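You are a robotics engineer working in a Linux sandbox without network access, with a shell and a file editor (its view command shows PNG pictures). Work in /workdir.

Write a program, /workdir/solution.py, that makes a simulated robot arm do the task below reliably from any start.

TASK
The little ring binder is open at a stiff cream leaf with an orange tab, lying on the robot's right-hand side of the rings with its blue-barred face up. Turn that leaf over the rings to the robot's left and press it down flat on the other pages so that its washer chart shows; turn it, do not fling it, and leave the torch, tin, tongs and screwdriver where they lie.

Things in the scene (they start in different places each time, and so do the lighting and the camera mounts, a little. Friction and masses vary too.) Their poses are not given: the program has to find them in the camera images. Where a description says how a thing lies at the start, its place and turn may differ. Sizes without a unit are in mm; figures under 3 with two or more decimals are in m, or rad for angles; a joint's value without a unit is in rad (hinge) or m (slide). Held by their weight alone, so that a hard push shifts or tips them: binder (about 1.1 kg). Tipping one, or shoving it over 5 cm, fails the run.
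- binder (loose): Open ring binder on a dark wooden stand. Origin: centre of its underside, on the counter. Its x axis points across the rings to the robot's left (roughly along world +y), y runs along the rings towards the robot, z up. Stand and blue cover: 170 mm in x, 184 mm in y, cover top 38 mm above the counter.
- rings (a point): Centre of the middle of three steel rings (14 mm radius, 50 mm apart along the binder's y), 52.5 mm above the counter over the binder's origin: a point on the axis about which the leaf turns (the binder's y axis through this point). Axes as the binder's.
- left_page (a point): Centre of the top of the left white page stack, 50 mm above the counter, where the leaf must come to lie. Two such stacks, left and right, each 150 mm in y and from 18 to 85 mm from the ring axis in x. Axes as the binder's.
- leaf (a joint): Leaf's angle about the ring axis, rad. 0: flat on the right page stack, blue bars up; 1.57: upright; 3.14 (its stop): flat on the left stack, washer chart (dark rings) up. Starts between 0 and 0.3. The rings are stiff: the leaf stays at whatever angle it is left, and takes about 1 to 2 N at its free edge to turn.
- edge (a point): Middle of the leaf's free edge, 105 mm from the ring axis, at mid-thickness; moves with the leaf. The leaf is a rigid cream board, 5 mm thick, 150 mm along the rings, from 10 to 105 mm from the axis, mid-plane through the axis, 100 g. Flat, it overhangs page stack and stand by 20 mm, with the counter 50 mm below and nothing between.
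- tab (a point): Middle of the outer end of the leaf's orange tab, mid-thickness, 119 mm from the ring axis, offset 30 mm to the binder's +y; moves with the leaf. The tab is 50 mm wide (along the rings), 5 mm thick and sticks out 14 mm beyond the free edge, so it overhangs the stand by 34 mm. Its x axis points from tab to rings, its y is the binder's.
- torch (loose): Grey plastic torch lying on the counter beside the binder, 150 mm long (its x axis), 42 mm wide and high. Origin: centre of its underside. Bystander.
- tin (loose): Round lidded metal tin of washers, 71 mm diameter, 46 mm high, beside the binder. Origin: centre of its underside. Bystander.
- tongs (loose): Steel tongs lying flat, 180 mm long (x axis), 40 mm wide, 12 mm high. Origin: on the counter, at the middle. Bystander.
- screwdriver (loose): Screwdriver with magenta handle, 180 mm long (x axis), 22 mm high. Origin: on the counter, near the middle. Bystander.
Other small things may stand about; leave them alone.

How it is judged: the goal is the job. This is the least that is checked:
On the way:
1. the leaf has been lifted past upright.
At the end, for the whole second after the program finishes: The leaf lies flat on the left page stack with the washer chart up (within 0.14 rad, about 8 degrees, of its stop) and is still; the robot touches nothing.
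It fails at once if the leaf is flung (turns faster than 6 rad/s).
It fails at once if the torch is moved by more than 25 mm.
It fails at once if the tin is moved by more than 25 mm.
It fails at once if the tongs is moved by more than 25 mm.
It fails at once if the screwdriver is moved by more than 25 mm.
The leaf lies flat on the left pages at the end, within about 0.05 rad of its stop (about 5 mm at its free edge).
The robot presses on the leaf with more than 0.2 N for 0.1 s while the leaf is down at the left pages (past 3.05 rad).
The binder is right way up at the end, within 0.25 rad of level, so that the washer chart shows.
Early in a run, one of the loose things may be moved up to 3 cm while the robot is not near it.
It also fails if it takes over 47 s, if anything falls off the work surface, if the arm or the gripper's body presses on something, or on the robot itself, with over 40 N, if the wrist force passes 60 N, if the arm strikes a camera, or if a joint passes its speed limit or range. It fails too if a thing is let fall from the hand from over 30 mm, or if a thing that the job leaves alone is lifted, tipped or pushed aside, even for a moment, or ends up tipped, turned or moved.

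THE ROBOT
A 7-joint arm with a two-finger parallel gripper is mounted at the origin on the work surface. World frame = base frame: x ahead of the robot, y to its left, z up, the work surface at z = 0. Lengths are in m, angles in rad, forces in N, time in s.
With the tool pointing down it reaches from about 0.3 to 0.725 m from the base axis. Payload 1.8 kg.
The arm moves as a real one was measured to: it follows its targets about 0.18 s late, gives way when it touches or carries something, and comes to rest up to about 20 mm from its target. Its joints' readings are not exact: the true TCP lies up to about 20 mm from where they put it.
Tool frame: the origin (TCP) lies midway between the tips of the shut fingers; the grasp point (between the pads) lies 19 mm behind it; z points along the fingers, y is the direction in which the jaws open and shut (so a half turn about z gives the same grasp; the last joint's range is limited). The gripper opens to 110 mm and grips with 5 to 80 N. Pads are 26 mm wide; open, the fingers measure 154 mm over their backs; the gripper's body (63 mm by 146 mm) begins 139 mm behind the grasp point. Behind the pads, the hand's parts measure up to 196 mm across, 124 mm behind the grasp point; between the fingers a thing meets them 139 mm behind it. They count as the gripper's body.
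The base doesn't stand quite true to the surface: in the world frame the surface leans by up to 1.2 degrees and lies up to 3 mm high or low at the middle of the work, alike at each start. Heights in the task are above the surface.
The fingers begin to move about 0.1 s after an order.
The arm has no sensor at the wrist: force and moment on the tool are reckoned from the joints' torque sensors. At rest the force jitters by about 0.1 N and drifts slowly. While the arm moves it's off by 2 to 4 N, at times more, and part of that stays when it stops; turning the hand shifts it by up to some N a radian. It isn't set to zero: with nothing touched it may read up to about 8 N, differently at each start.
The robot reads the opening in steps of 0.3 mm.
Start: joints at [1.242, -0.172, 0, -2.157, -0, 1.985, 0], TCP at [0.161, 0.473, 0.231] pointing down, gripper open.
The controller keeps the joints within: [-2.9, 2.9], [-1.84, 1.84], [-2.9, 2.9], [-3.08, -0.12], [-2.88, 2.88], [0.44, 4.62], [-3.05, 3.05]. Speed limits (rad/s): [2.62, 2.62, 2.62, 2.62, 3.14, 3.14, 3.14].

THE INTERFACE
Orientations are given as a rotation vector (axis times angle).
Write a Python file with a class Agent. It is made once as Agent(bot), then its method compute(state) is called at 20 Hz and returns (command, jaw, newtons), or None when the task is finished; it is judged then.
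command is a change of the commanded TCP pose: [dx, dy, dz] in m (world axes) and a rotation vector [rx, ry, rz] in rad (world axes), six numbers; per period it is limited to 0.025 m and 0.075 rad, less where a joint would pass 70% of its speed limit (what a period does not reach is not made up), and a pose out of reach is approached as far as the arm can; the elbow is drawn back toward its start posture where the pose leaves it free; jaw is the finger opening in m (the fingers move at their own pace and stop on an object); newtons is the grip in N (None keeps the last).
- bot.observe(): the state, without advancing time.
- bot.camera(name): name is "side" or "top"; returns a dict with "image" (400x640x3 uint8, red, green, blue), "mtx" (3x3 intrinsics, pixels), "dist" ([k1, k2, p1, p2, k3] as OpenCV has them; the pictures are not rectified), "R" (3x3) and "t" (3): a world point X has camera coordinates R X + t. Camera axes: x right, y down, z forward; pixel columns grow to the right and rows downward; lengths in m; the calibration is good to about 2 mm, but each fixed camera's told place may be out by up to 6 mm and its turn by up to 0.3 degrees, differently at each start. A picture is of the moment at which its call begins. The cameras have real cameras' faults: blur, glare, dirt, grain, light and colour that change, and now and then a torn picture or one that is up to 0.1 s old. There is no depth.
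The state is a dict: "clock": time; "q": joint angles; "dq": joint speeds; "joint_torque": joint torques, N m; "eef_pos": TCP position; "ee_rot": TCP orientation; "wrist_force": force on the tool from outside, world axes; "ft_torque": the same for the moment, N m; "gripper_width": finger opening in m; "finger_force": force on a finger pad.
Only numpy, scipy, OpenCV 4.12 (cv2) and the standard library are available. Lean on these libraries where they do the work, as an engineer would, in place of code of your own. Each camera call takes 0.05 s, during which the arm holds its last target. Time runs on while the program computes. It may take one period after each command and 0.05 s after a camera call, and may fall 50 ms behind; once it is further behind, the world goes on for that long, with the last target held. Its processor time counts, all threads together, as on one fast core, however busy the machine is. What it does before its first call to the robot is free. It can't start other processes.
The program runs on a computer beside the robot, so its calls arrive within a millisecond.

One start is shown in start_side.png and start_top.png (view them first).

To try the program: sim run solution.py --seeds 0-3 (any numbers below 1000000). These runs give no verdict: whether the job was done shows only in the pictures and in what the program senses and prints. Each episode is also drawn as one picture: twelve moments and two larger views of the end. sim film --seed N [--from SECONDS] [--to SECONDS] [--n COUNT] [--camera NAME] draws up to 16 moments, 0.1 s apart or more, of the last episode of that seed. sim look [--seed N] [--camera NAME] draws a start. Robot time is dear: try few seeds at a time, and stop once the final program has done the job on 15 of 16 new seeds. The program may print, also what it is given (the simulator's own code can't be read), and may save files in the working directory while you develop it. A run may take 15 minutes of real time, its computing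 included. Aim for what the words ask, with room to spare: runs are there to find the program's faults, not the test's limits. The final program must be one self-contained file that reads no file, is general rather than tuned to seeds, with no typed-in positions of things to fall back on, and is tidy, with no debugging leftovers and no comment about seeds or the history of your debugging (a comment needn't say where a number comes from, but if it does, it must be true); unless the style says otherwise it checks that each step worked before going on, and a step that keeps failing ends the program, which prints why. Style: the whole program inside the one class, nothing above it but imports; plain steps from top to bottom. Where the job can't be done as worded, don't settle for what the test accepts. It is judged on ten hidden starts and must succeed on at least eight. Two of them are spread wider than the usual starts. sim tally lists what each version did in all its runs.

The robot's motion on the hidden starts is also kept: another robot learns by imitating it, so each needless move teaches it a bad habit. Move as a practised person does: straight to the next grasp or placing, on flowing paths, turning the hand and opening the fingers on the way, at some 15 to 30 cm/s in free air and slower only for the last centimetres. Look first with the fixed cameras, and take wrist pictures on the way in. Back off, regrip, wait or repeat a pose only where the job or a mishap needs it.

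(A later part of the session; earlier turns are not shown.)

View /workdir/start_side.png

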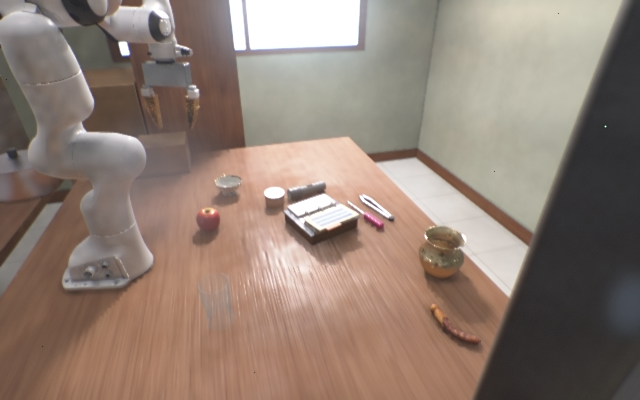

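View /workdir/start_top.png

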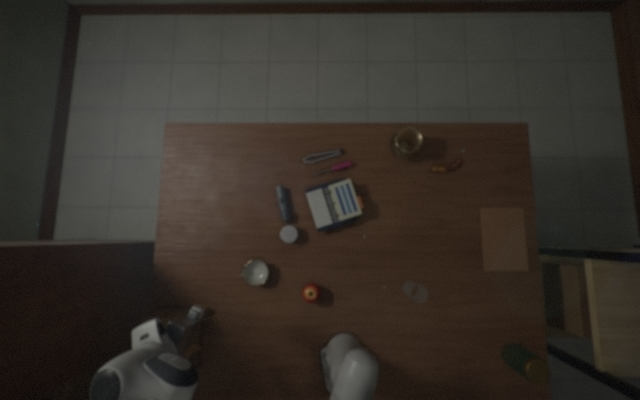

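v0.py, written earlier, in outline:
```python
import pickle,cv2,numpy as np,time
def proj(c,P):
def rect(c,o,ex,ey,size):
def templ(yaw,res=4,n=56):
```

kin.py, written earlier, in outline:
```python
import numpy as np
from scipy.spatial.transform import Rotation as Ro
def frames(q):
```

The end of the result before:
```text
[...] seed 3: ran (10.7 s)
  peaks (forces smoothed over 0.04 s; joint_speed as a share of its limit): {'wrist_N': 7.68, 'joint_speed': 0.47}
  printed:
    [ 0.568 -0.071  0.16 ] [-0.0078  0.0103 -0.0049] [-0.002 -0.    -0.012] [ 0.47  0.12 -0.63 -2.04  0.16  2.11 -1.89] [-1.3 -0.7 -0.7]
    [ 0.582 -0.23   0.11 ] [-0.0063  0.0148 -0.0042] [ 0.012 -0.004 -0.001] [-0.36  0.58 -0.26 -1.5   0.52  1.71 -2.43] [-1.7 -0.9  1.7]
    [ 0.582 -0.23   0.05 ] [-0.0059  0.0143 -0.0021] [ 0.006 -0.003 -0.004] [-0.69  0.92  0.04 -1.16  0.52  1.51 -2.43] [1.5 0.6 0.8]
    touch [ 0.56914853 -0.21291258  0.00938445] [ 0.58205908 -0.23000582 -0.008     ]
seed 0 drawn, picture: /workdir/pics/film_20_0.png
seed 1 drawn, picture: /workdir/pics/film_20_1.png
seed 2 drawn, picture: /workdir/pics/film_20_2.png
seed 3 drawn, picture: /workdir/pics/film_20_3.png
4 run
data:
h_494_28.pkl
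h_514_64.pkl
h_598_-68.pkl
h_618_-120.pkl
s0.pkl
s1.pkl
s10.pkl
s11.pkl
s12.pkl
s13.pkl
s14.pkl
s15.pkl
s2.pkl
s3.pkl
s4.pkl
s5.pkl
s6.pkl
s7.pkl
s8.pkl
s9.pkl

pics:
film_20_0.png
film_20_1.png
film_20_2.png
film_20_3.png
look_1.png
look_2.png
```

```bash
cd /workdir; cat > vh.py <<'E'
from v0 import *
from scipy.spatial.transform import Rotation as Ro
for ci,nm in ((1,'t'),(2,'s')):
  rows=[]
  for f in ['618_-120','514_64','494_28','598_-68']:
    pics,log=pickle.load(open(f'data/h_{f}.pkl','rb'));r=[]
    for p in pics:
        st,c=p[0],p[ci];R=Ro.from_rotvec(st['ee_rot']).as_matrix()
        uv=proj(c,[st['eef_pos'],st['eef_pos']-.158*R[:,2]]);m=uv.mean(0).round()
        k=3;n=120
        M=np.array([[k,0,k*(n/2-m[0])],[0,k,k*(n/2-m[1])]])
        im=cv2.warpAffine(c['image'][...,::-1],M,(k*n,k*n),flags=cv2.INTER_CUBIC)
        for a in uv: cv2.circle(im,tuple((M@np.r_[a,1]).round().astype(int)),2,(0,255,0),-1)
        r.append(im)
    rows.append(np.hstack(r))
  cv2.imwrite(nm+'.png',np.vstack(rows))
E
python3 vh.py
```

View /workdir/t.png

View /workdir/s.png

View /workdir/pics/film_20_2.png

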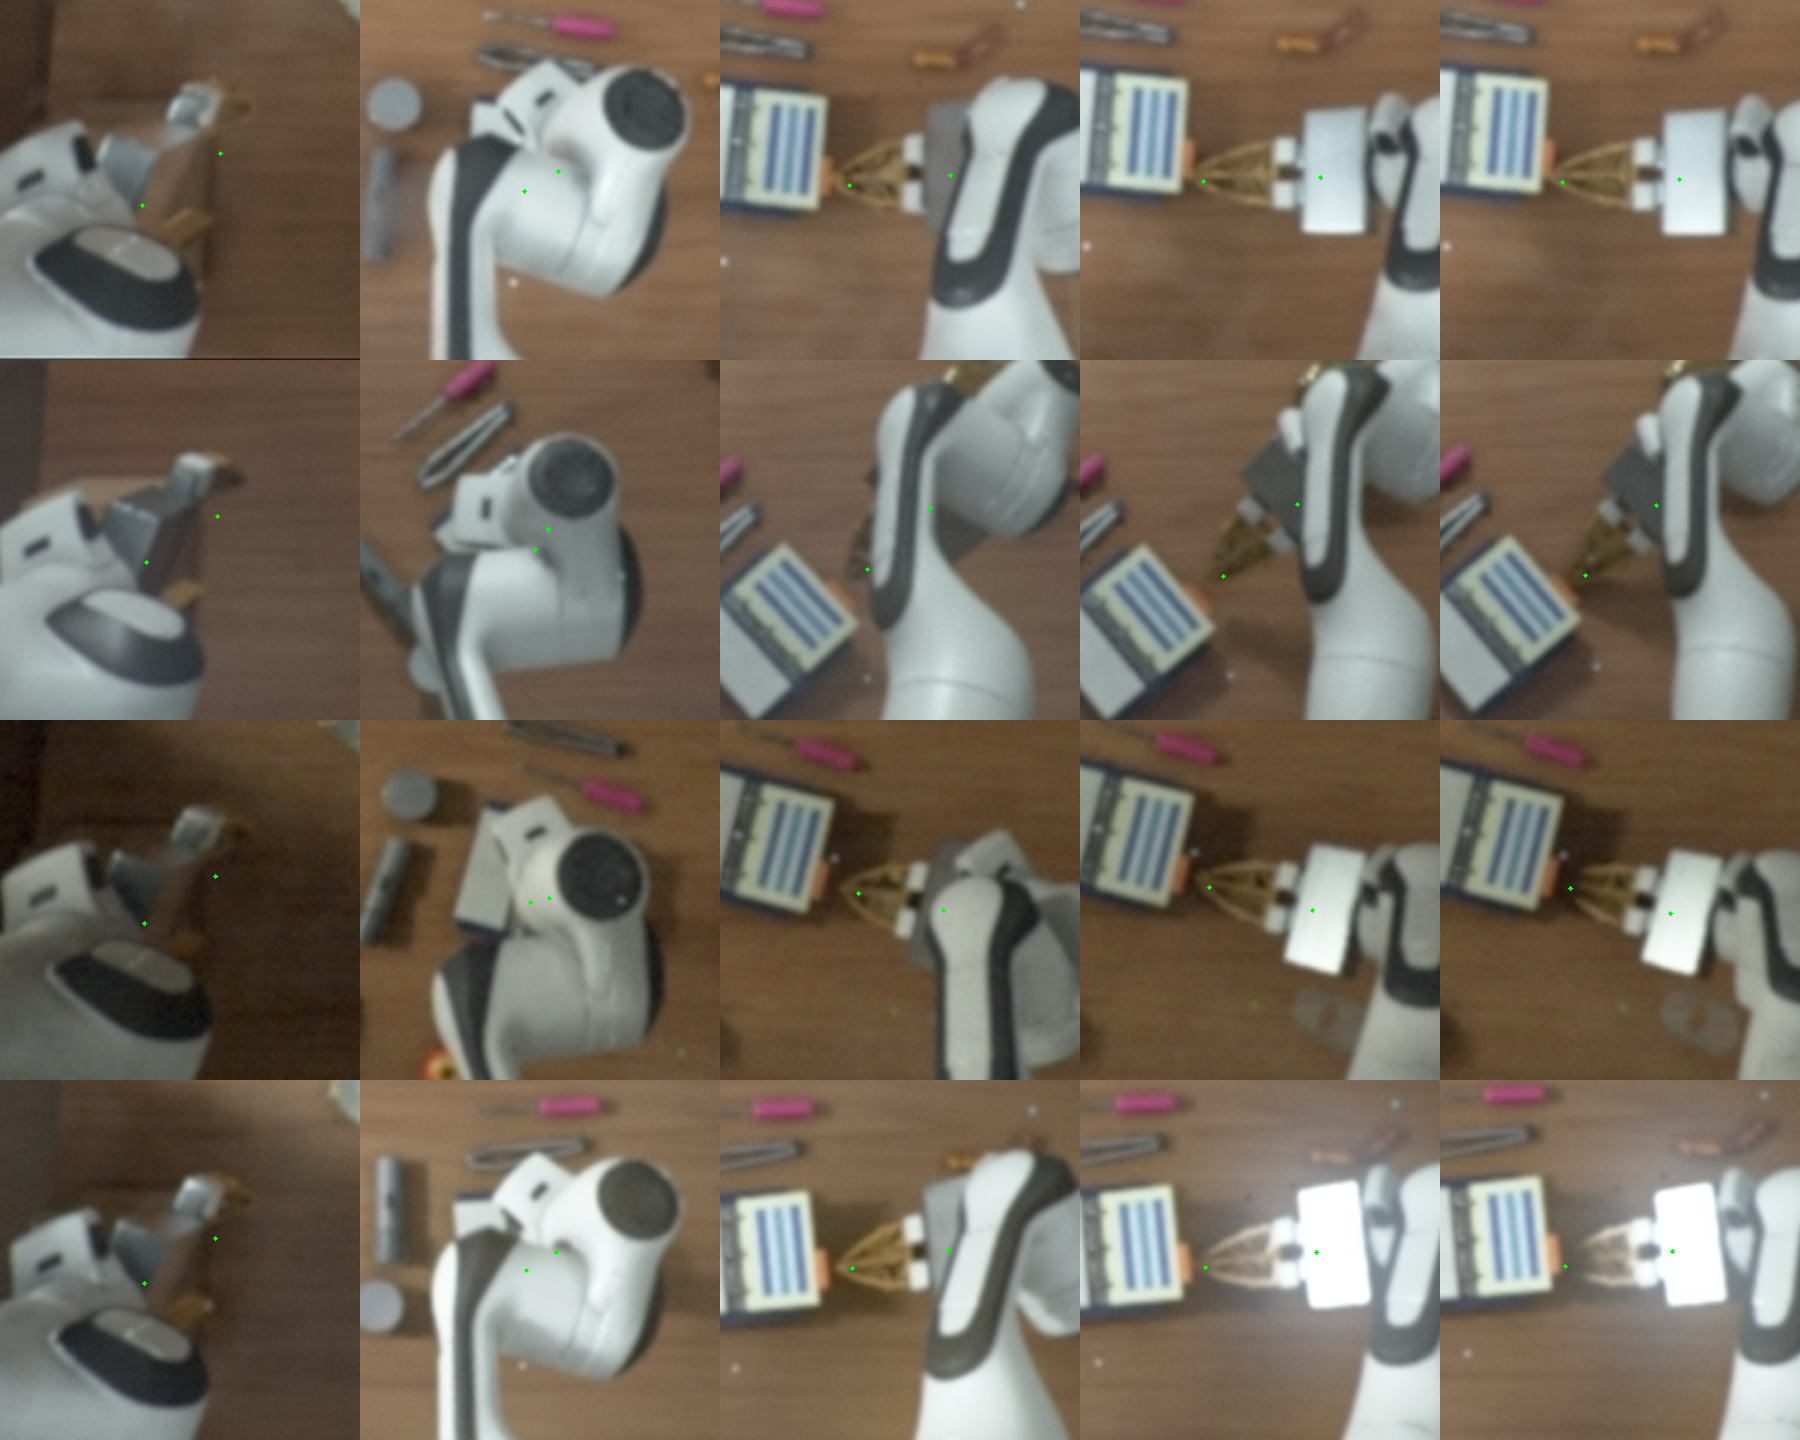

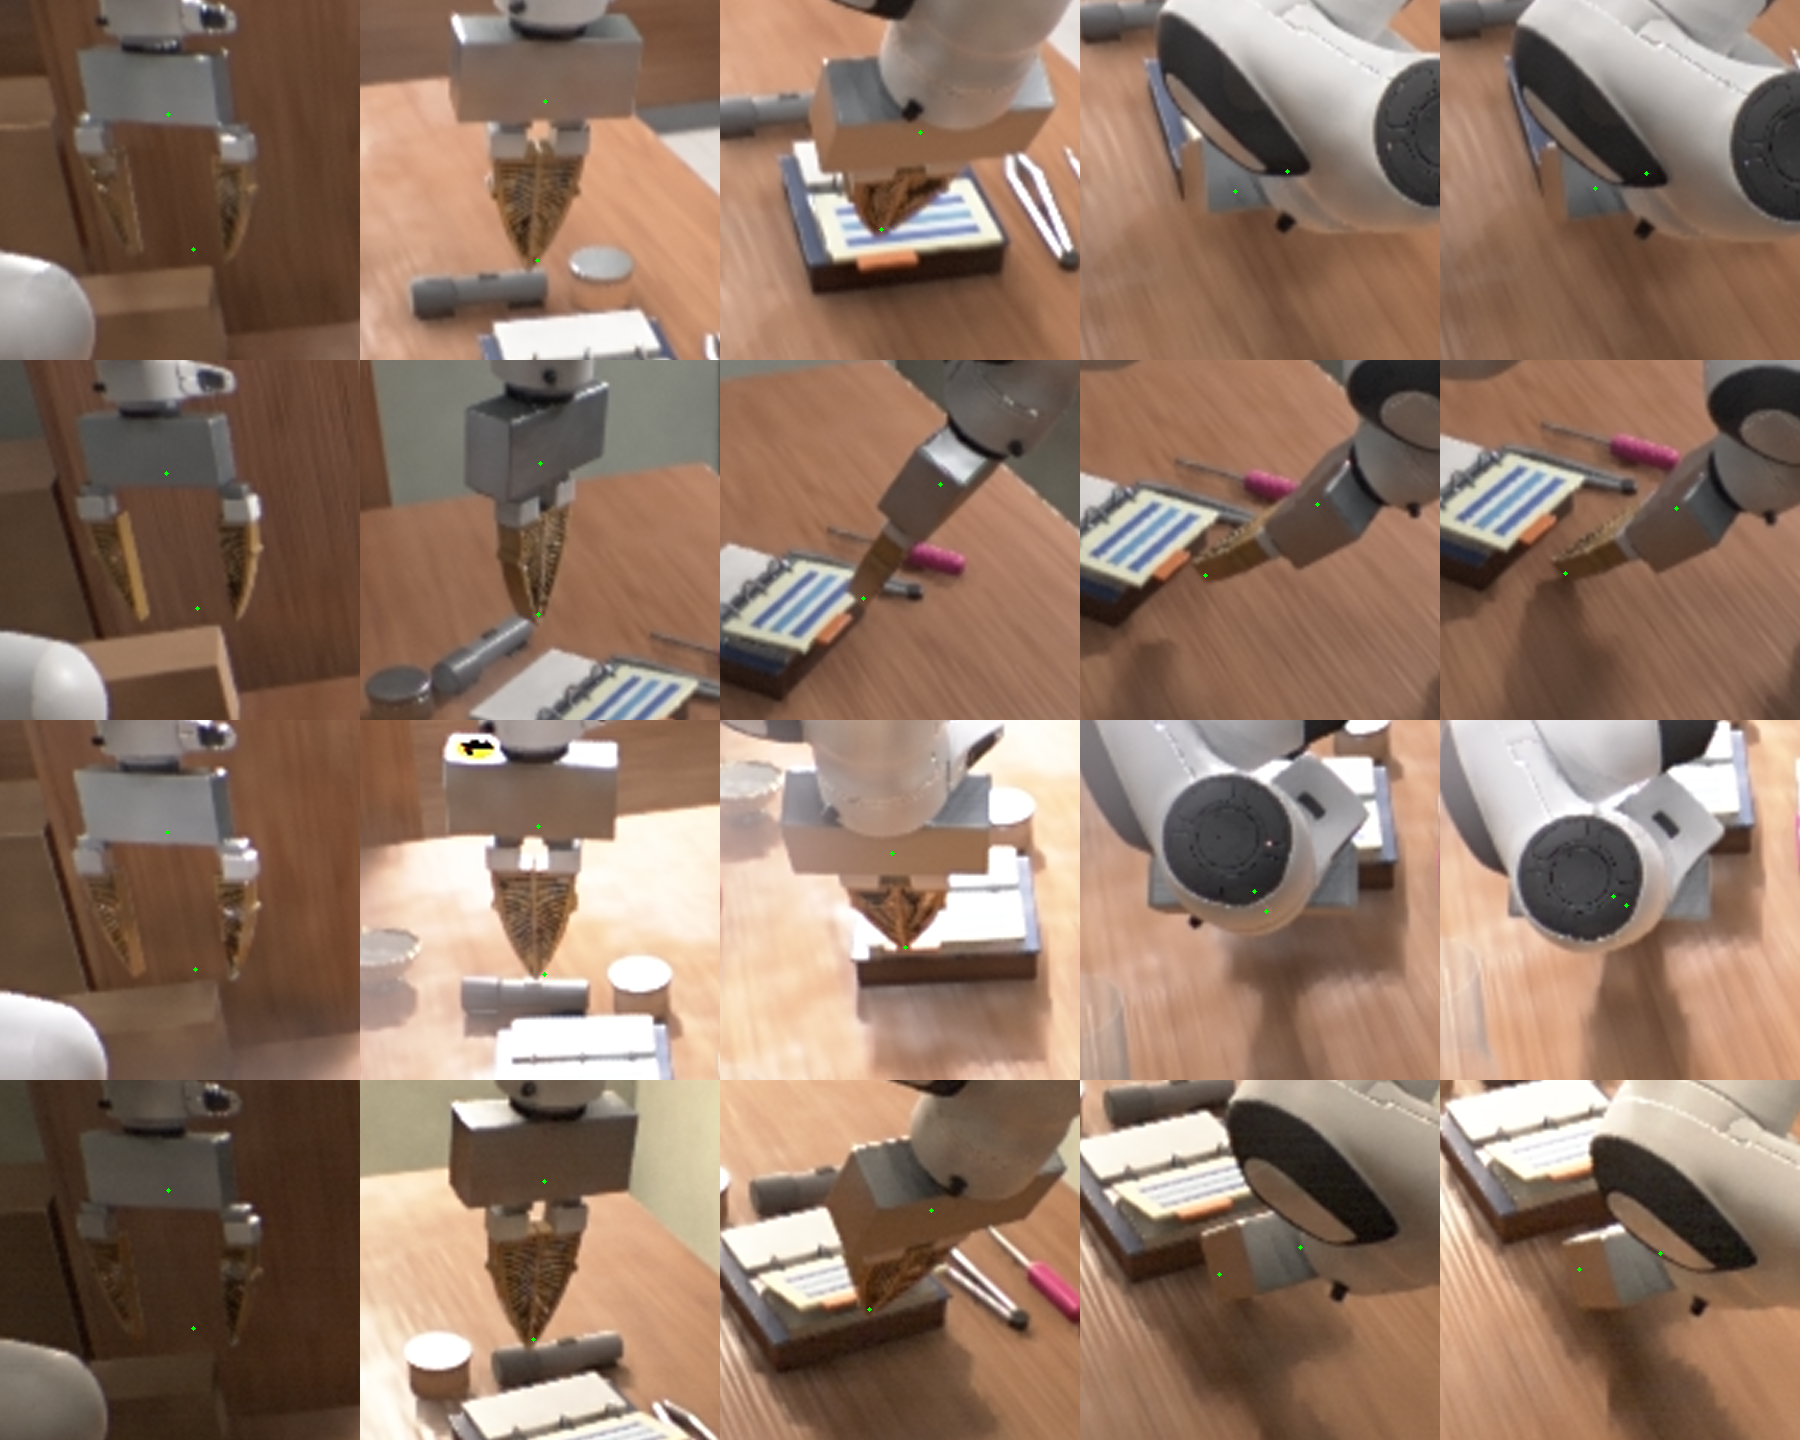

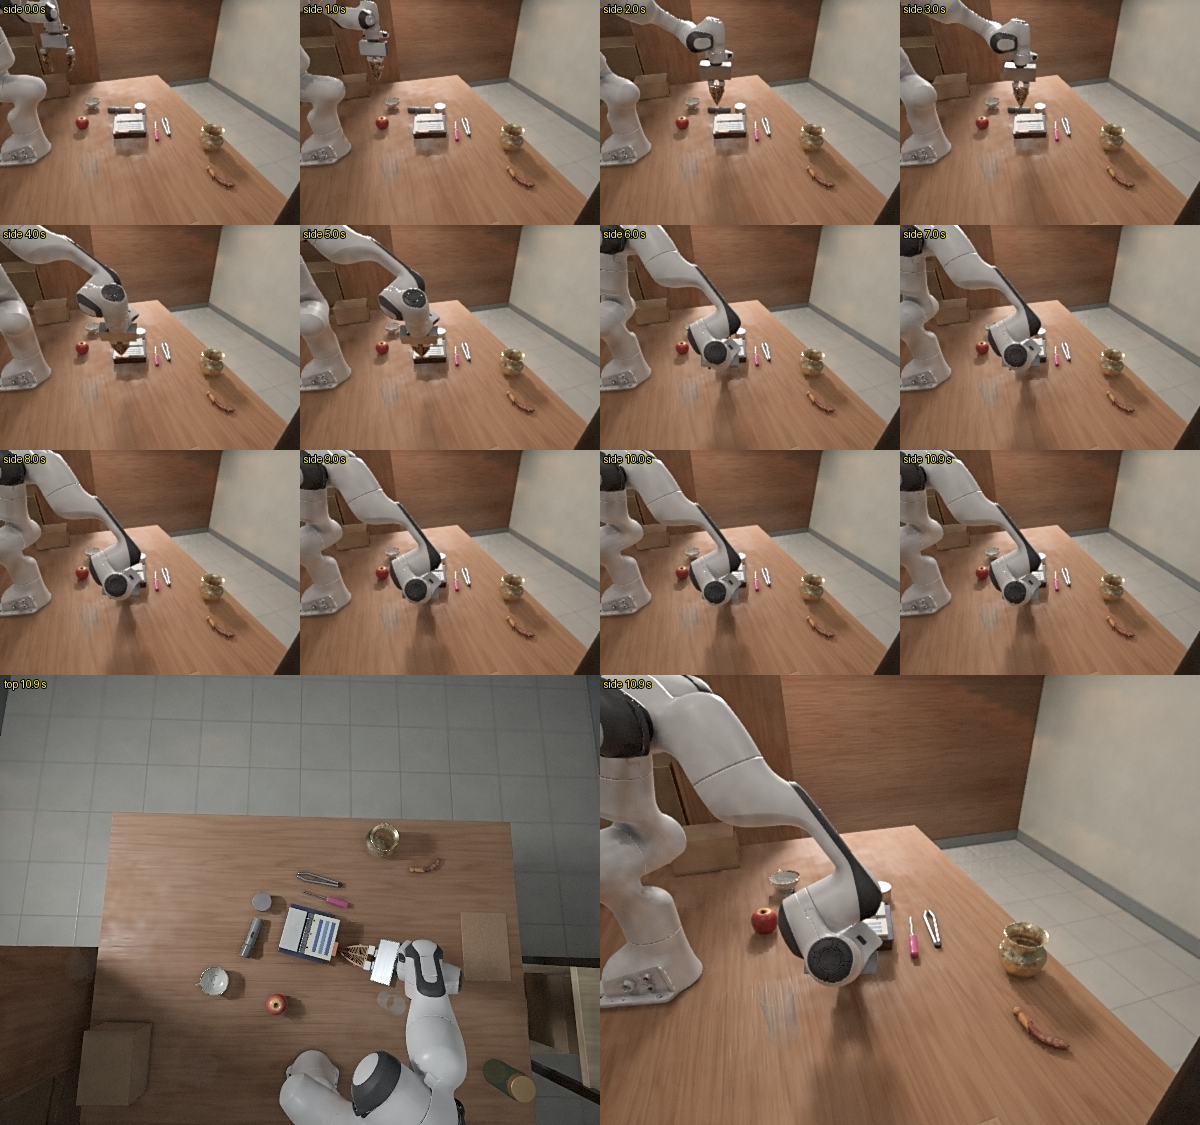

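```bash
cd /workdir; python3 -c "import matplotlib" ; cat > pl.py <<'E'
import cv2,numpy as np
def panel(t,Y,lo,hi,name,W=600,H=260,step=None):
    im=np.full((H,W,3),255,np.uint8);t=np.array(t);Y=np.array(Y).reshape(len(t),-1)
    for g in np.arange(lo,hi,step):
        y=int((hi-g)/(hi-lo)*H);cv2.line(im,(0,y),(W,y),(215,)*3);cv2.putText(im,'%g'%g,(0,y),0,.35,(0,0,0))
    for g in range(int(t[-1])+1): cv2.line(im,(int(g/t[-1]*W),0),(int(g/t[-1]*W),H),(225,)*3)
    for y,c in zip(Y.T,[(0,0,255),(0,160,0),(255,0,0),(0,0,0),(200,0,200),(0,180,220),(200,200,0)]):
        cv2.polylines(im,[np.c_[t/t[-1]*W,(hi-y)/(hi-lo)*H].astype(np.int32)],False,c,1,16)
    cv2.putText(im,name,(40,14),0,.5,(0,0,0));cv2.rectangle(im,(0,0),(W,H),0);return im
if __name__=='__main__':
  import pickle;rows=[]
  for f in ['618_-120','514_64','494_28','598_-68']:
    pics,log=pickle.load(open(f'data/h_{f}.pkl','rb'));t=[l[0]['clock'] for l in log]
    rows.append(np.hstack([panel(t,[(l[0]['eef_pos']-l[1])*1e3 for l in log],-40,40,'err',step=10),panel(t,[l[0]['wrist_force'] for l in log],-8,10,'F',step=2),panel(t,[l[0]['dq'] for l in log],-2,2,'dq',step=.5)]))
  cv2.imwrite('z.png',np.vstack(rows))
E
python3 pl.py
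```

View /workdir/z.png

```text
Traceback (most recent call last):
  File "<string>", line 1, in <module>
    import matplotlib
ModuleNotFoundError: No module named 'matplotlib'
```

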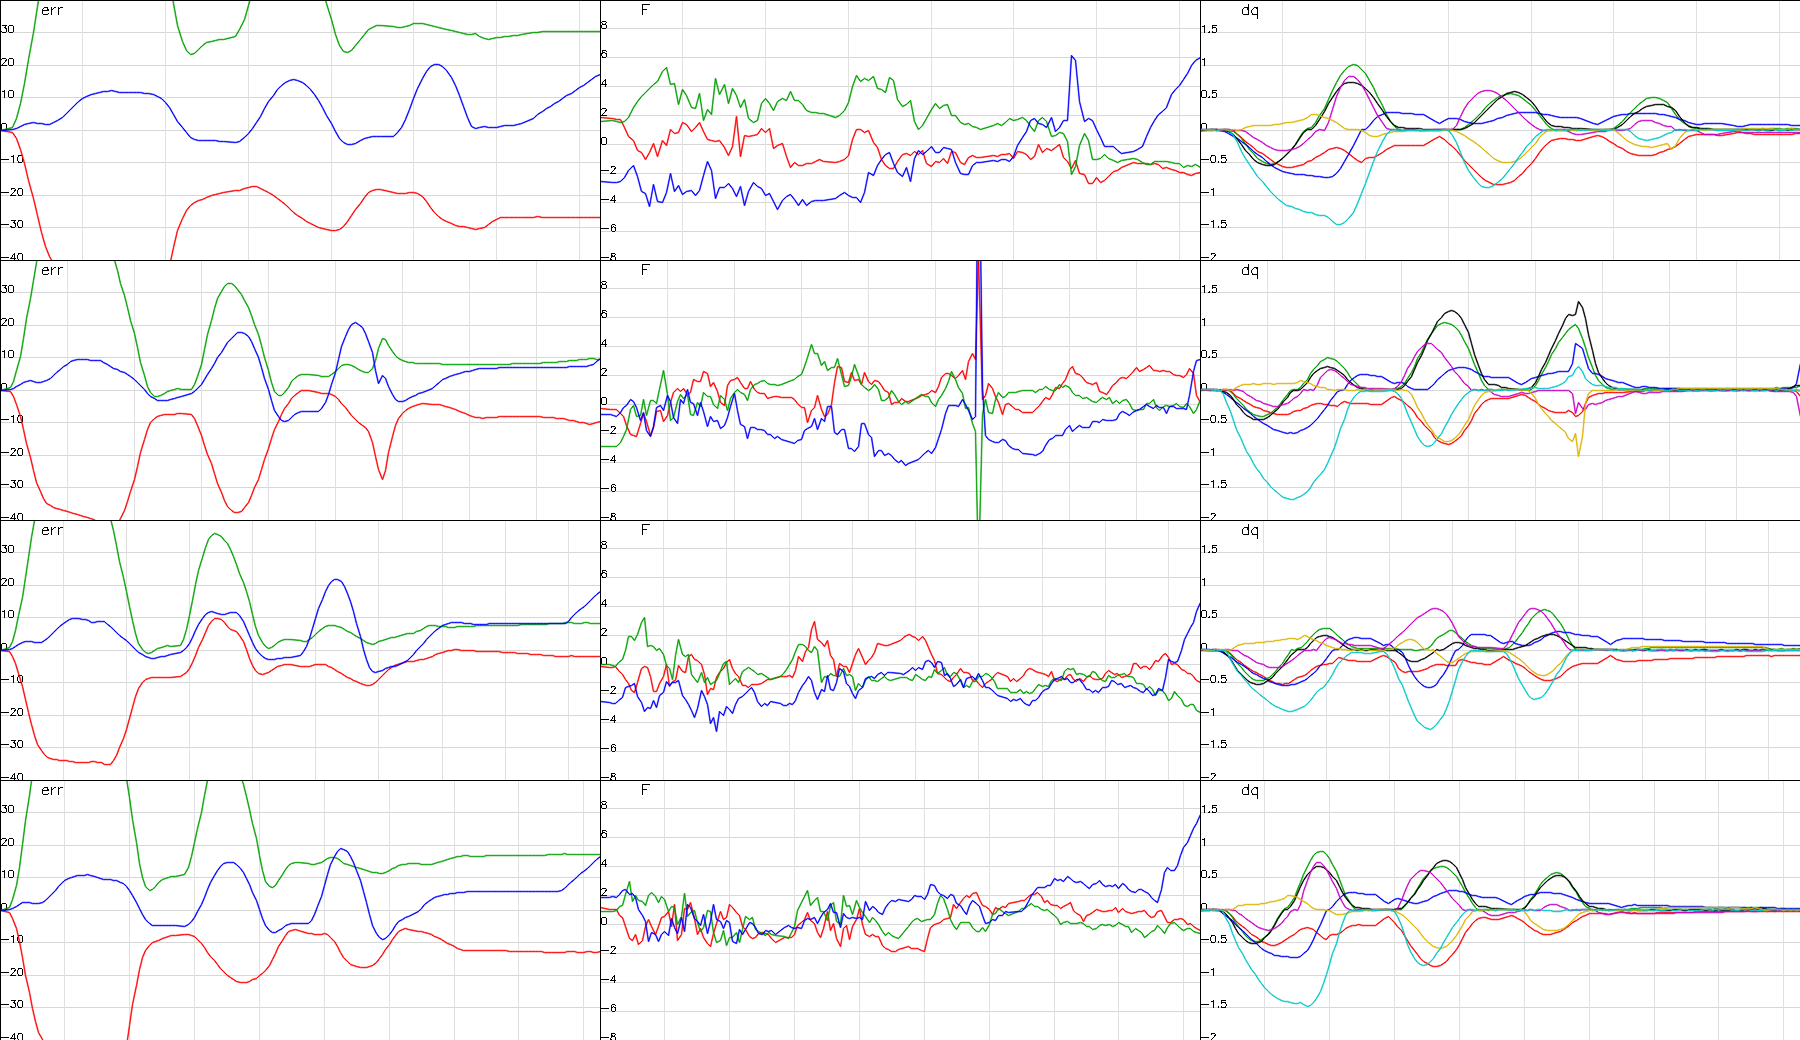

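```bash
cd /workdir; cat > g.py <<'E'
from v0 import *
def ray(c,uv,z):
    d=c['R'].T@np.r_[cv2.undistortPoints(np.array([[uv]],float),c['mtx'],c['dist']).ravel(),1];o=-c['R'].T@c['t'];return o+d*(z-o[2])/d[2]
c=pickle.load(open('data/s1.pkl','rb'))['f'][1][1]
print(ray(c,(219,329),0),[ray(c,(211,291),z) for z in (.08,.1,.12,.14)])
print(ray(c,(438,266),0),[ray(c,(442,234),z) for z in (.08,.1,.12,.14)])
A=[]
for k in range(16):
    c=pickle.load(open(f'data/s{k}.pkl','rb'))['f'][0][1]
    im=rect(c,np.array([.9,.4,.03]),np.array([0,-.004,0]),np.array([-.004,0,0]),(240,200))
    b=cv2.GaussianBlur(im,(0,0),1.2)+5
    ch=np.log(b[...,0]/b[...,2]);u8=np.clip(ch*100+100,0,255).astype(np.uint8)
    d=cv2.absdiff(u8,cv2.medianBlur(u8,51))
    A.append(np.hstack([np.clip(im[...,::-1],0,255).astype(np.uint8),cv2.applyColorMap(cv2.convertScaleAbs(d,alpha=8),2)]))
cv2.imwrite('z.png',np.vstack([np.hstack(A[k:k+4]) for k in range(0,16,4)]))
pics,log=pickle.load(open('data/h_514_64.pkl','rb'))
for p in pics: print(coarse(p[1]))
for l in log:
    s=l[0]
    if 5.4<s['clock']<6: print(round(s['clock'],2),s['eef_pos'],s['wrist_force'],s['ft_torque'],s['q'][3],s['finger_force'])
E
python3 g.py
```

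View /workdir/z.png

```text
[ 0.2493 -0.2696  0.    ] [array([ 0.2478, -0.2279,  0.08  ]), array([ 0.2491, -0.2498,  0.1   ]), array([ 0.2504, -0.2717,  0.12  ]), array([ 0.2518, -0.2936,  0.14  ])]
[ 0.8454 -0.2516  0.    ] [array([ 0.8674, -0.2166,  0.08  ]), array([ 0.8474, -0.2389,  0.1   ]), array([ 0.8274, -0.2612,  0.12  ]), array([ 0.8075, -0.2834,  0.14  ])]
(0.9012078046798706, 0.514, 0.064, np.float64(2.2689280275926285))
(0.5444275140762329, 0.51, 0.08400000000000002, np.float64(0.5235987755982988))
(0.9088329672813416, 0.514, 0.064, np.float64(2.2689280275926285))
(0.9046207070350647, 0.51, 0.07200000000000001, np.float64(2.2689280275926285))
(0.9047855734825134, 0.51, 0.07200000000000001, np.float64(2.2689280275926285))
5.45 [ 0.5824 -0.0725  0.0762] [ 1.7262 -0.3091 -0.032 ] [-1.2535 -0.8526 -0.1079] -1.0584236144355539 0.0
5.5 [ 0.5811 -0.0725  0.0707] [ 2.9679 -0.2301 -0.398 ] [-1.3199 -1.0559 -0.2464] -1.0013514496039875 0.0
5.55 [ 0.5777 -0.0714  0.0648] [ 3.5419 -1.3101 -1.0083] [-1.5405 -0.9743 -0.2306] -0.9434568559164729 0.0
5.6 [ 0.5735 -0.0687  0.0575] [ 3.0897 -1.8503 -0.8667] [-1.7775 -1.3863 -0.1515] -0.8856964693986599 0.9356431011110544
5.65 [ 0.5695 -0.0652  0.0524] [ 10.1019 -11.6777  21.7554] [1.0805 1.9815 0.4155] -0.8235427230299396 16.18834840657655
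5.7 [ 0.5662 -0.062   0.0546] [ 0.3395 -0.6822  1.1053] [-0.79   -0.0562  0.1444] -0.7566714837040918 2.171083051689493
5.75 [ 0.569  -0.0624  0.0537] [ 0.623   0.3451 -2.1273] [-1.4388 -0.9546 -0.0114] -0.696596302807024 0.07795055433518883
5.8 [ 0.5746 -0.0642  0.0511] [ 1.4642 -0.5371 -2.4216] [-1.5652 -1.1986 -0.0941] -0.6475385959269461 0.0
5.85 [ 0.5795 -0.0659  0.0487] [ 1.117  -0.6306 -2.5636] [-1.591  -1.2345 -0.0712] -0.6112600409132203 0.0
5.9 [ 0.5829 -0.0673  0.0472] [ 0.554   0.3505 -2.6407] [-1.6373 -1.2081 -0.0656] -0.5862123357124692 0.0
5.95 [ 0.5851 -0.0682  0.0465] [ 0.1092  0.8512 -2.605 ] [-1.6248 -1.1827 -0.0386] -0.5694499893290911 0.0
```

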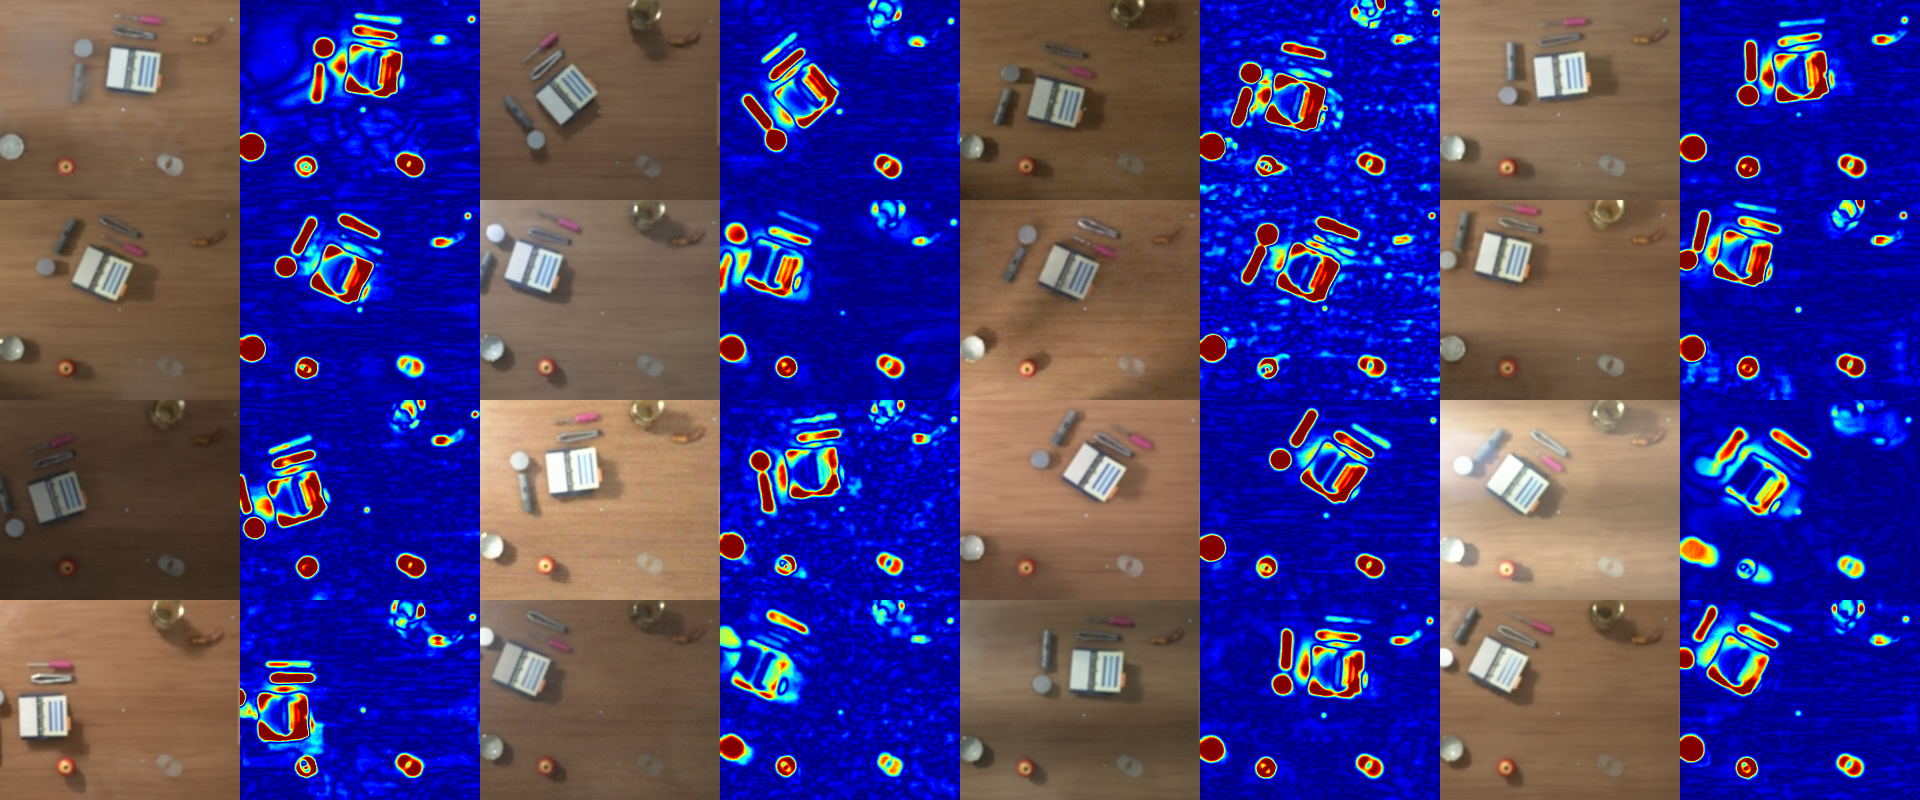

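```bash
cd /workdir; cat > g.py <<'E'
from kin import *
import pickle
from scipy.signal import lfilter
for f in ['494_28','598_-68','618_-120']:
    pics,log=pickle.load(open(f'data/h_{f}.pkl','rb'))
    print([(round(l[0]['eef_pos'][2]*1e3,1).item(),round(l[0]['finger_force'],1)) for l in log[-16:]],log[-1][0]['q'],log[-1][0]['gripper_width'])
pics,log=pickle.load(open(f'data/h_494_28.pkl','rb'))
P=np.array([l[0]['eef_pos'] for l in log])[:52];C=np.array([l[1] for l in log])[:52]
r=[]
for a in np.arange(.1,1.01,.05):
  for b in np.arange(a,1.01,.05):
    for d in (0,1,2,3):
      m=C[0]+lfilter([0]*d+[a*b],np.convolve([1,a-1],[1,b-1]),C-C[0],axis=0);r.append((np.std((P-m)[:,1]),a,b,d))
print(np.array(sorted(r)[:6])*[1e3,1,1,1])
def ik2(q,p,R):
    for _ in range(2):
        F=frames(q);T=F[-1]@TOOL
        J=np.array([np.r_[np.cross(f[:3,2],T[:3,3]-f[:3,3]),f[:3,2]] for f in F]).T;J[:,2]=0
        e=np.r_[p-T[:3,3],Ro.from_matrix(R@T[:3,:3].T).as_rotvec()]
        q=q+J.T@np.linalg.solve(J@J.T+1e-3*np.eye(6),e)
    return q,np.linalg.norm(e)
Z=np.array([0,0,1.])
for x,y in [(.42,-.15),(.42,.05),(.42,.25),(.56,0.05),(.56,-.15),(.67,-.15),(.67,.25)]:
    for yaw in (-45,-20,0,20,45):
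        a=np.radians(yaw);u=np.array([np.sin(a),-np.cos(a),0]);v=np.array([-np.cos(a),-np.sin(a),0])
        p=np.array([x,y,.025])+.15*u+.03*v;best=[]
        for ph in np.radians(np.arange(40,63,4)):
          for be in np.radians(np.arange(-35,36,5)):
            b=np.cos(be)*(u*np.cos(ph)+Z*np.sin(ph))+np.sin(be)*v
            W=p+.348*b-.333*Z;al=W@b;d=np.hypot(al,np.linalg.norm(W-al*b)-.088)
            best.append(((ph-.7)**2*4+be**2+(max(d-.64,0,.40-d)/.04)**2,ph,be,d))
        _,ph,be,d=min(best)
        z=-(np.cos(be)*(u*np.cos(ph)+Z*np.sin(ph))+np.sin(be)*v);X=Z*np.cos(ph)-u*np.sin(ph);R=np.column_stack([X,np.cross(z,X),z])
        w=Ro.from_matrix(R@E[:3,:3].T).as_rotvec();q=q0.copy()
        for s in np.linspace(0,1,40): q,e=ik2(q,E[:3,3]+(p-E[:3,3])*s,Ro.from_rotvec(w*s).as_matrix()@E[:3,:3])
        q2=q
        for s in np.linspace(0,1,15): q2,e2=ik2(q2,p+s*(-.22*u+.04*Z),R)
        print(x,y,yaw,np.degrees([ph,be]).round(),round(d,2),q.round(2),round(e,3),q2.round(2))
E
python3 g.py
```

```text
[(11.1, 0.0), (10.1, 0.0), (9.1, 0.0), (8.1, 0.1), (7.3, 0.9), (6.9, 1.4), (7.0, 1.2), (7.0, 1.1), (6.9, 1.3), (6.7, 1.7), (6.5, 2.1), (6.4, 2.4), (6.4, 2.4), (6.3, 2.7), (6.1, 3.0), (6.0, 3.3)] [-0.709  0.338 -0.01  -2.311  0.822  2.055 -2.622] 0.000564
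[(13.8, 0.0), (12.8, 0.0), (11.8, 0.0), (10.9, 0.6), (10.5, 1.1), (10.4, 1.2), (10.5, 1.1), (10.5, 1.1), (10.3, 1.3), (10.1, 1.7), (10.0, 2.0), (9.9, 2.2), (9.8, 2.4), (9.7, 2.6), (9.6, 2.8), (9.5, 3.0)] [-0.779  0.999  0.184 -1.15   0.412  1.564 -2.429] 0.000564
[(52.8, 1.0), (52.7, 1.1), (52.5, 1.3), (52.2, 1.6), (52.0, 1.8), (51.9, 1.9), (51.8, 2.0), (51.6, 2.2), (51.4, 2.4), (51.2, 2.6), (51.0, 2.7), (50.8, 2.9), (50.7, 3.0), (50.5, 3.2), (50.4, 3.4), (50.2, 3.5)] [-0.818  0.807  0.094 -1.373  0.535  1.628 -2.411] 0.000564
[[3.74  0.7   0.8   3.   ]
 [3.741 0.75  0.75  3.   ]
 [3.742 0.7   0.75  3.   ]
 [3.748 0.65  0.85  3.   ]
 [3.773 0.65  0.8   3.   ]
 [3.782 0.65  0.9   3.   ]]
0.42 -0.15 -45 [ 40. -10.] 0.41 [-1.22  0.31  0.   -2.34  0.71  1.91 -2.59] 0.001 [-0.7   0.11  0.   -2.52  1.09  2.1  -2.41]
0.42 -0.15 -20 [40.  0.] 0.52 [-1.12  0.52  0.   -1.98  0.6   1.77 -2.69] 0.001 [-0.72  0.15  0.   -2.45  0.89  1.99 -2.59]
0.42 -0.15 0 [40.  0.] 0.62 [-0.97  0.78  0.   -1.51  0.45  1.52 -2.7 ] 0.002 [-0.7   0.28  0.   -2.24  0.65  1.81 -2.67]
0.42 -0.15 20 [44. 15.] 0.64 [-0.91  0.84  0.   -1.39  0.48  1.52 -2.87] 0.003 [-0.74  0.23  0.   -2.29  0.61  1.83 -2.92]
0.42 -0.15 45 [60. 15.] 0.65 [-0.68  0.78  0.   -1.37  0.31  1.65 -3.07] 0.003 [-0.62  0.11  0.   -2.32  0.36  1.93 -3.13]
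0.42 0.05 -45 [ 40. -35.] 0.37 [-0.83  0.3   0.   -2.48  0.67  1.85 -2.43] 0.001 [-0.32  0.27  0.   -2.38  1.06  1.94 -2.19]
0.42 0.05 -20 [ 40. -10.] 0.39 [-0.8   0.26  0.   -2.42  0.7   1.93 -2.62] 0.001 [-0.26  0.06  0.   -2.6   1.1   2.11 -2.43]
0.42 0.05 0 [40.  0.] 0.46 [-0.73  0.4   0.   -2.18  0.64  1.85 -2.72] 0.001 [-0.28  0.06  0.   -2.58  0.98  2.05 -2.59]
0.42 0.05 20 [40.  0.] 0.57 [-0.58  0.64  0.   -1.75  0.48  1.63 -2.72] 0.001 [-0.27  0.19  0.   -2.38  0.71  1.88 -2.66]
0.42 0.05 45 [44. 10.] 0.63 [-0.44  0.79  0.   -1.45  0.42  1.52 -2.86] 0.002 [-0.26  0.2   0.   -2.32  0.55  1.82 -2.88]
0.42 0.25 -45 [ 60. -35.] 0.26 [-0.1  -0.05  0.   -2.81  1.    2.2  -1.9 ] 0.001 [ 0.26  0.21  0.   -2.32  1.11  2.24 -1.55]
0.42 0.25 -20 [ 40. -35.] 0.42 [-0.3   0.39  0.   -2.33  0.75  1.83 -2.36] 0.001 [ 0.15  0.4   0.   -2.18  1.07  1.91 -2.11]
0.42 0.25 0 [ 40. -10.] 0.4 [-0.29  0.3   0.   -2.37  0.82  1.97 -2.55] 0.001 [ 0.22  0.17  0.   -2.45  1.18  2.15 -2.35]
0.42 0.25 20 [40.  0.] 0.48 [-0.25  0.45  0.   -2.11  0.73  1.87 -2.64] 0.001 [ 0.2   0.17  0.   -2.43  1.06  2.09 -2.52]
0.42 0.25 45 [40.  0.] 0.63 [-0.1   0.8   0.   -1.47  0.51  1.53 -2.63] 0.002 [ 0.19  0.34  0.   -2.15  0.72  1.83 -2.6 ]
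0.56 0.05 -45 [ 40. -25.] 0.41 [-0.65  0.34  0.   -2.35  0.94  1.97 -2.35] 0.001 [-0.21  0.4   0.   -2.13  1.2   2.08 -2.09]
0.56 0.05 -20 [40.  0.] 0.43 [-0.64  0.36  0.   -2.26  0.96  2.04 -2.58] 0.001 [-0.15  0.24  0.   -2.34  1.29  2.24 -2.41]
0.56 0.05 0 [40.  0.] 0.57 [-0.59  0.65  0.   -1.75  0.71  1.76 -2.54] 0.001 [-0.22  0.36  0.   -2.14  0.97  2.   -2.44]
0.56 0.05 20 [40. 10.] 0.64 [-0.54  0.88  0.   -1.36  0.66  1.59 -2.62] 0.003 [-0.25  0.4   0.   -2.09  0.87  1.9  -2.64]
0.56 0.05 45 [52. 30.] 0.65 [-0.46  0.89  0.   -1.31  0.71  1.69 -2.91] 0.003 [-0.29  0.28  0.   -2.23  0.87  2.   -3.05]
0.56 -0.15 -45 [40.  0.] 0.41 [-0.97  0.33  0.   -2.33  1.06  2.1  -2.58] 0.001 [-0.47  0.25  0.   -2.33  1.38  2.31 -2.39]
0.56 -0.15 -20 [40.  0.] 0.58 [-0.92  0.69  0.   -1.69  0.71  1.75 -2.51] 0.002 [-0.56  0.4   0.   -2.08  0.96  1.99 -2.42]
0.56 -0.15 0 [44. 10.] 0.64 [-0.86  0.85  0.   -1.37  0.64  1.65 -2.6 ] 0.003 [-0.56  0.38  0.   -2.07  0.84  1.96 -2.6 ]
0.56 -0.15 20 [52. 30.] 0.64 [-0.82  0.85  0.   -1.38  0.75  1.76 -2.89] 0.003 [-0.62  0.28  0.   -2.24  0.94  2.05 -3.01]
0.56 -0.15 45 [60. 35.] 0.72 [-0.72  1.22  0.   -0.71  0.65  1.47 -2.99] 0.009 [-0.65  0.38  0.   -2.05  0.72  1.9  -3.26]
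0.67 -0.15 -45 [40.  0.] 0.47 [-0.8   0.47  0.   -2.1   1.14  2.14 -2.44] 0.001 [-0.38  0.47  0.   -1.99  1.34  2.33 -2.22]
0.67 -0.15 -20 [40.  5.] 0.62 [-0.81  0.82  0.   -1.48  0.83  1.8  -2.41] 0.002 [-0.46  0.56  0.   -1.83  1.05  2.06 -2.33]
0.67 -0.15 0 [44. 25.] 0.64 [-0.79  0.89  0.   -1.37  0.91  1.85 -2.63] 0.003 [-0.48  0.46  0.   -2.01  1.16  2.14 -2.7 ]
0.67 -0.15 20 [60. 35.] 0.66 [-0.71  0.95  0.   -1.22  0.84  1.92 -2.86] 0.004 [-0.47  0.37  0.   -2.09  1.08  2.23 -3.02]
0.67 -0.15 45 [60. 35.] 0.8 [-0.63  1.23  0.   -0.68  0.64  1.52 -2.92] 0.137 [-0.55  0.61  0.   -1.68  0.74  1.84 -3.12]
0.67 0.25 -45 [ 40. -25.] 0.41 [-0.13  0.39  0.   -2.28  1.35  2.17 -2.23] 0.001 [ 0.16  0.64  0.   -1.75  1.36  2.27 -1.85]
0.67 0.25 -20 [40.  0.] 0.44 [-0.15  0.41  0.   -2.2   1.31  2.25 -2.45] 0.001 [ 0.25  0.5   0.   -1.95  1.45  2.45 -2.17]
0.67 0.25 0 [40.  0.] 0.58 [-0.22  0.71  0.   -1.68  0.93  1.93 -2.35] 0.001 [ 0.15  0.61  0.   -1.77  1.12  2.14 -2.18]
0.67 0.25 20 [40. 15.] 0.64 [-0.22  0.88  0.   -1.39  0.91  1.84 -2.47] 0.002 [ 0.12  0.57  0.   -1.85  1.15  2.12 -2.47]
0.67 0.25 45 [56. 35.] 0.65 [-0.14  0.93  0.   -1.28  0.92  1.97 -2.79] 0.003 [ 0.13  0.42  0.   -2.04  1.19  2.27 -2.93]
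```

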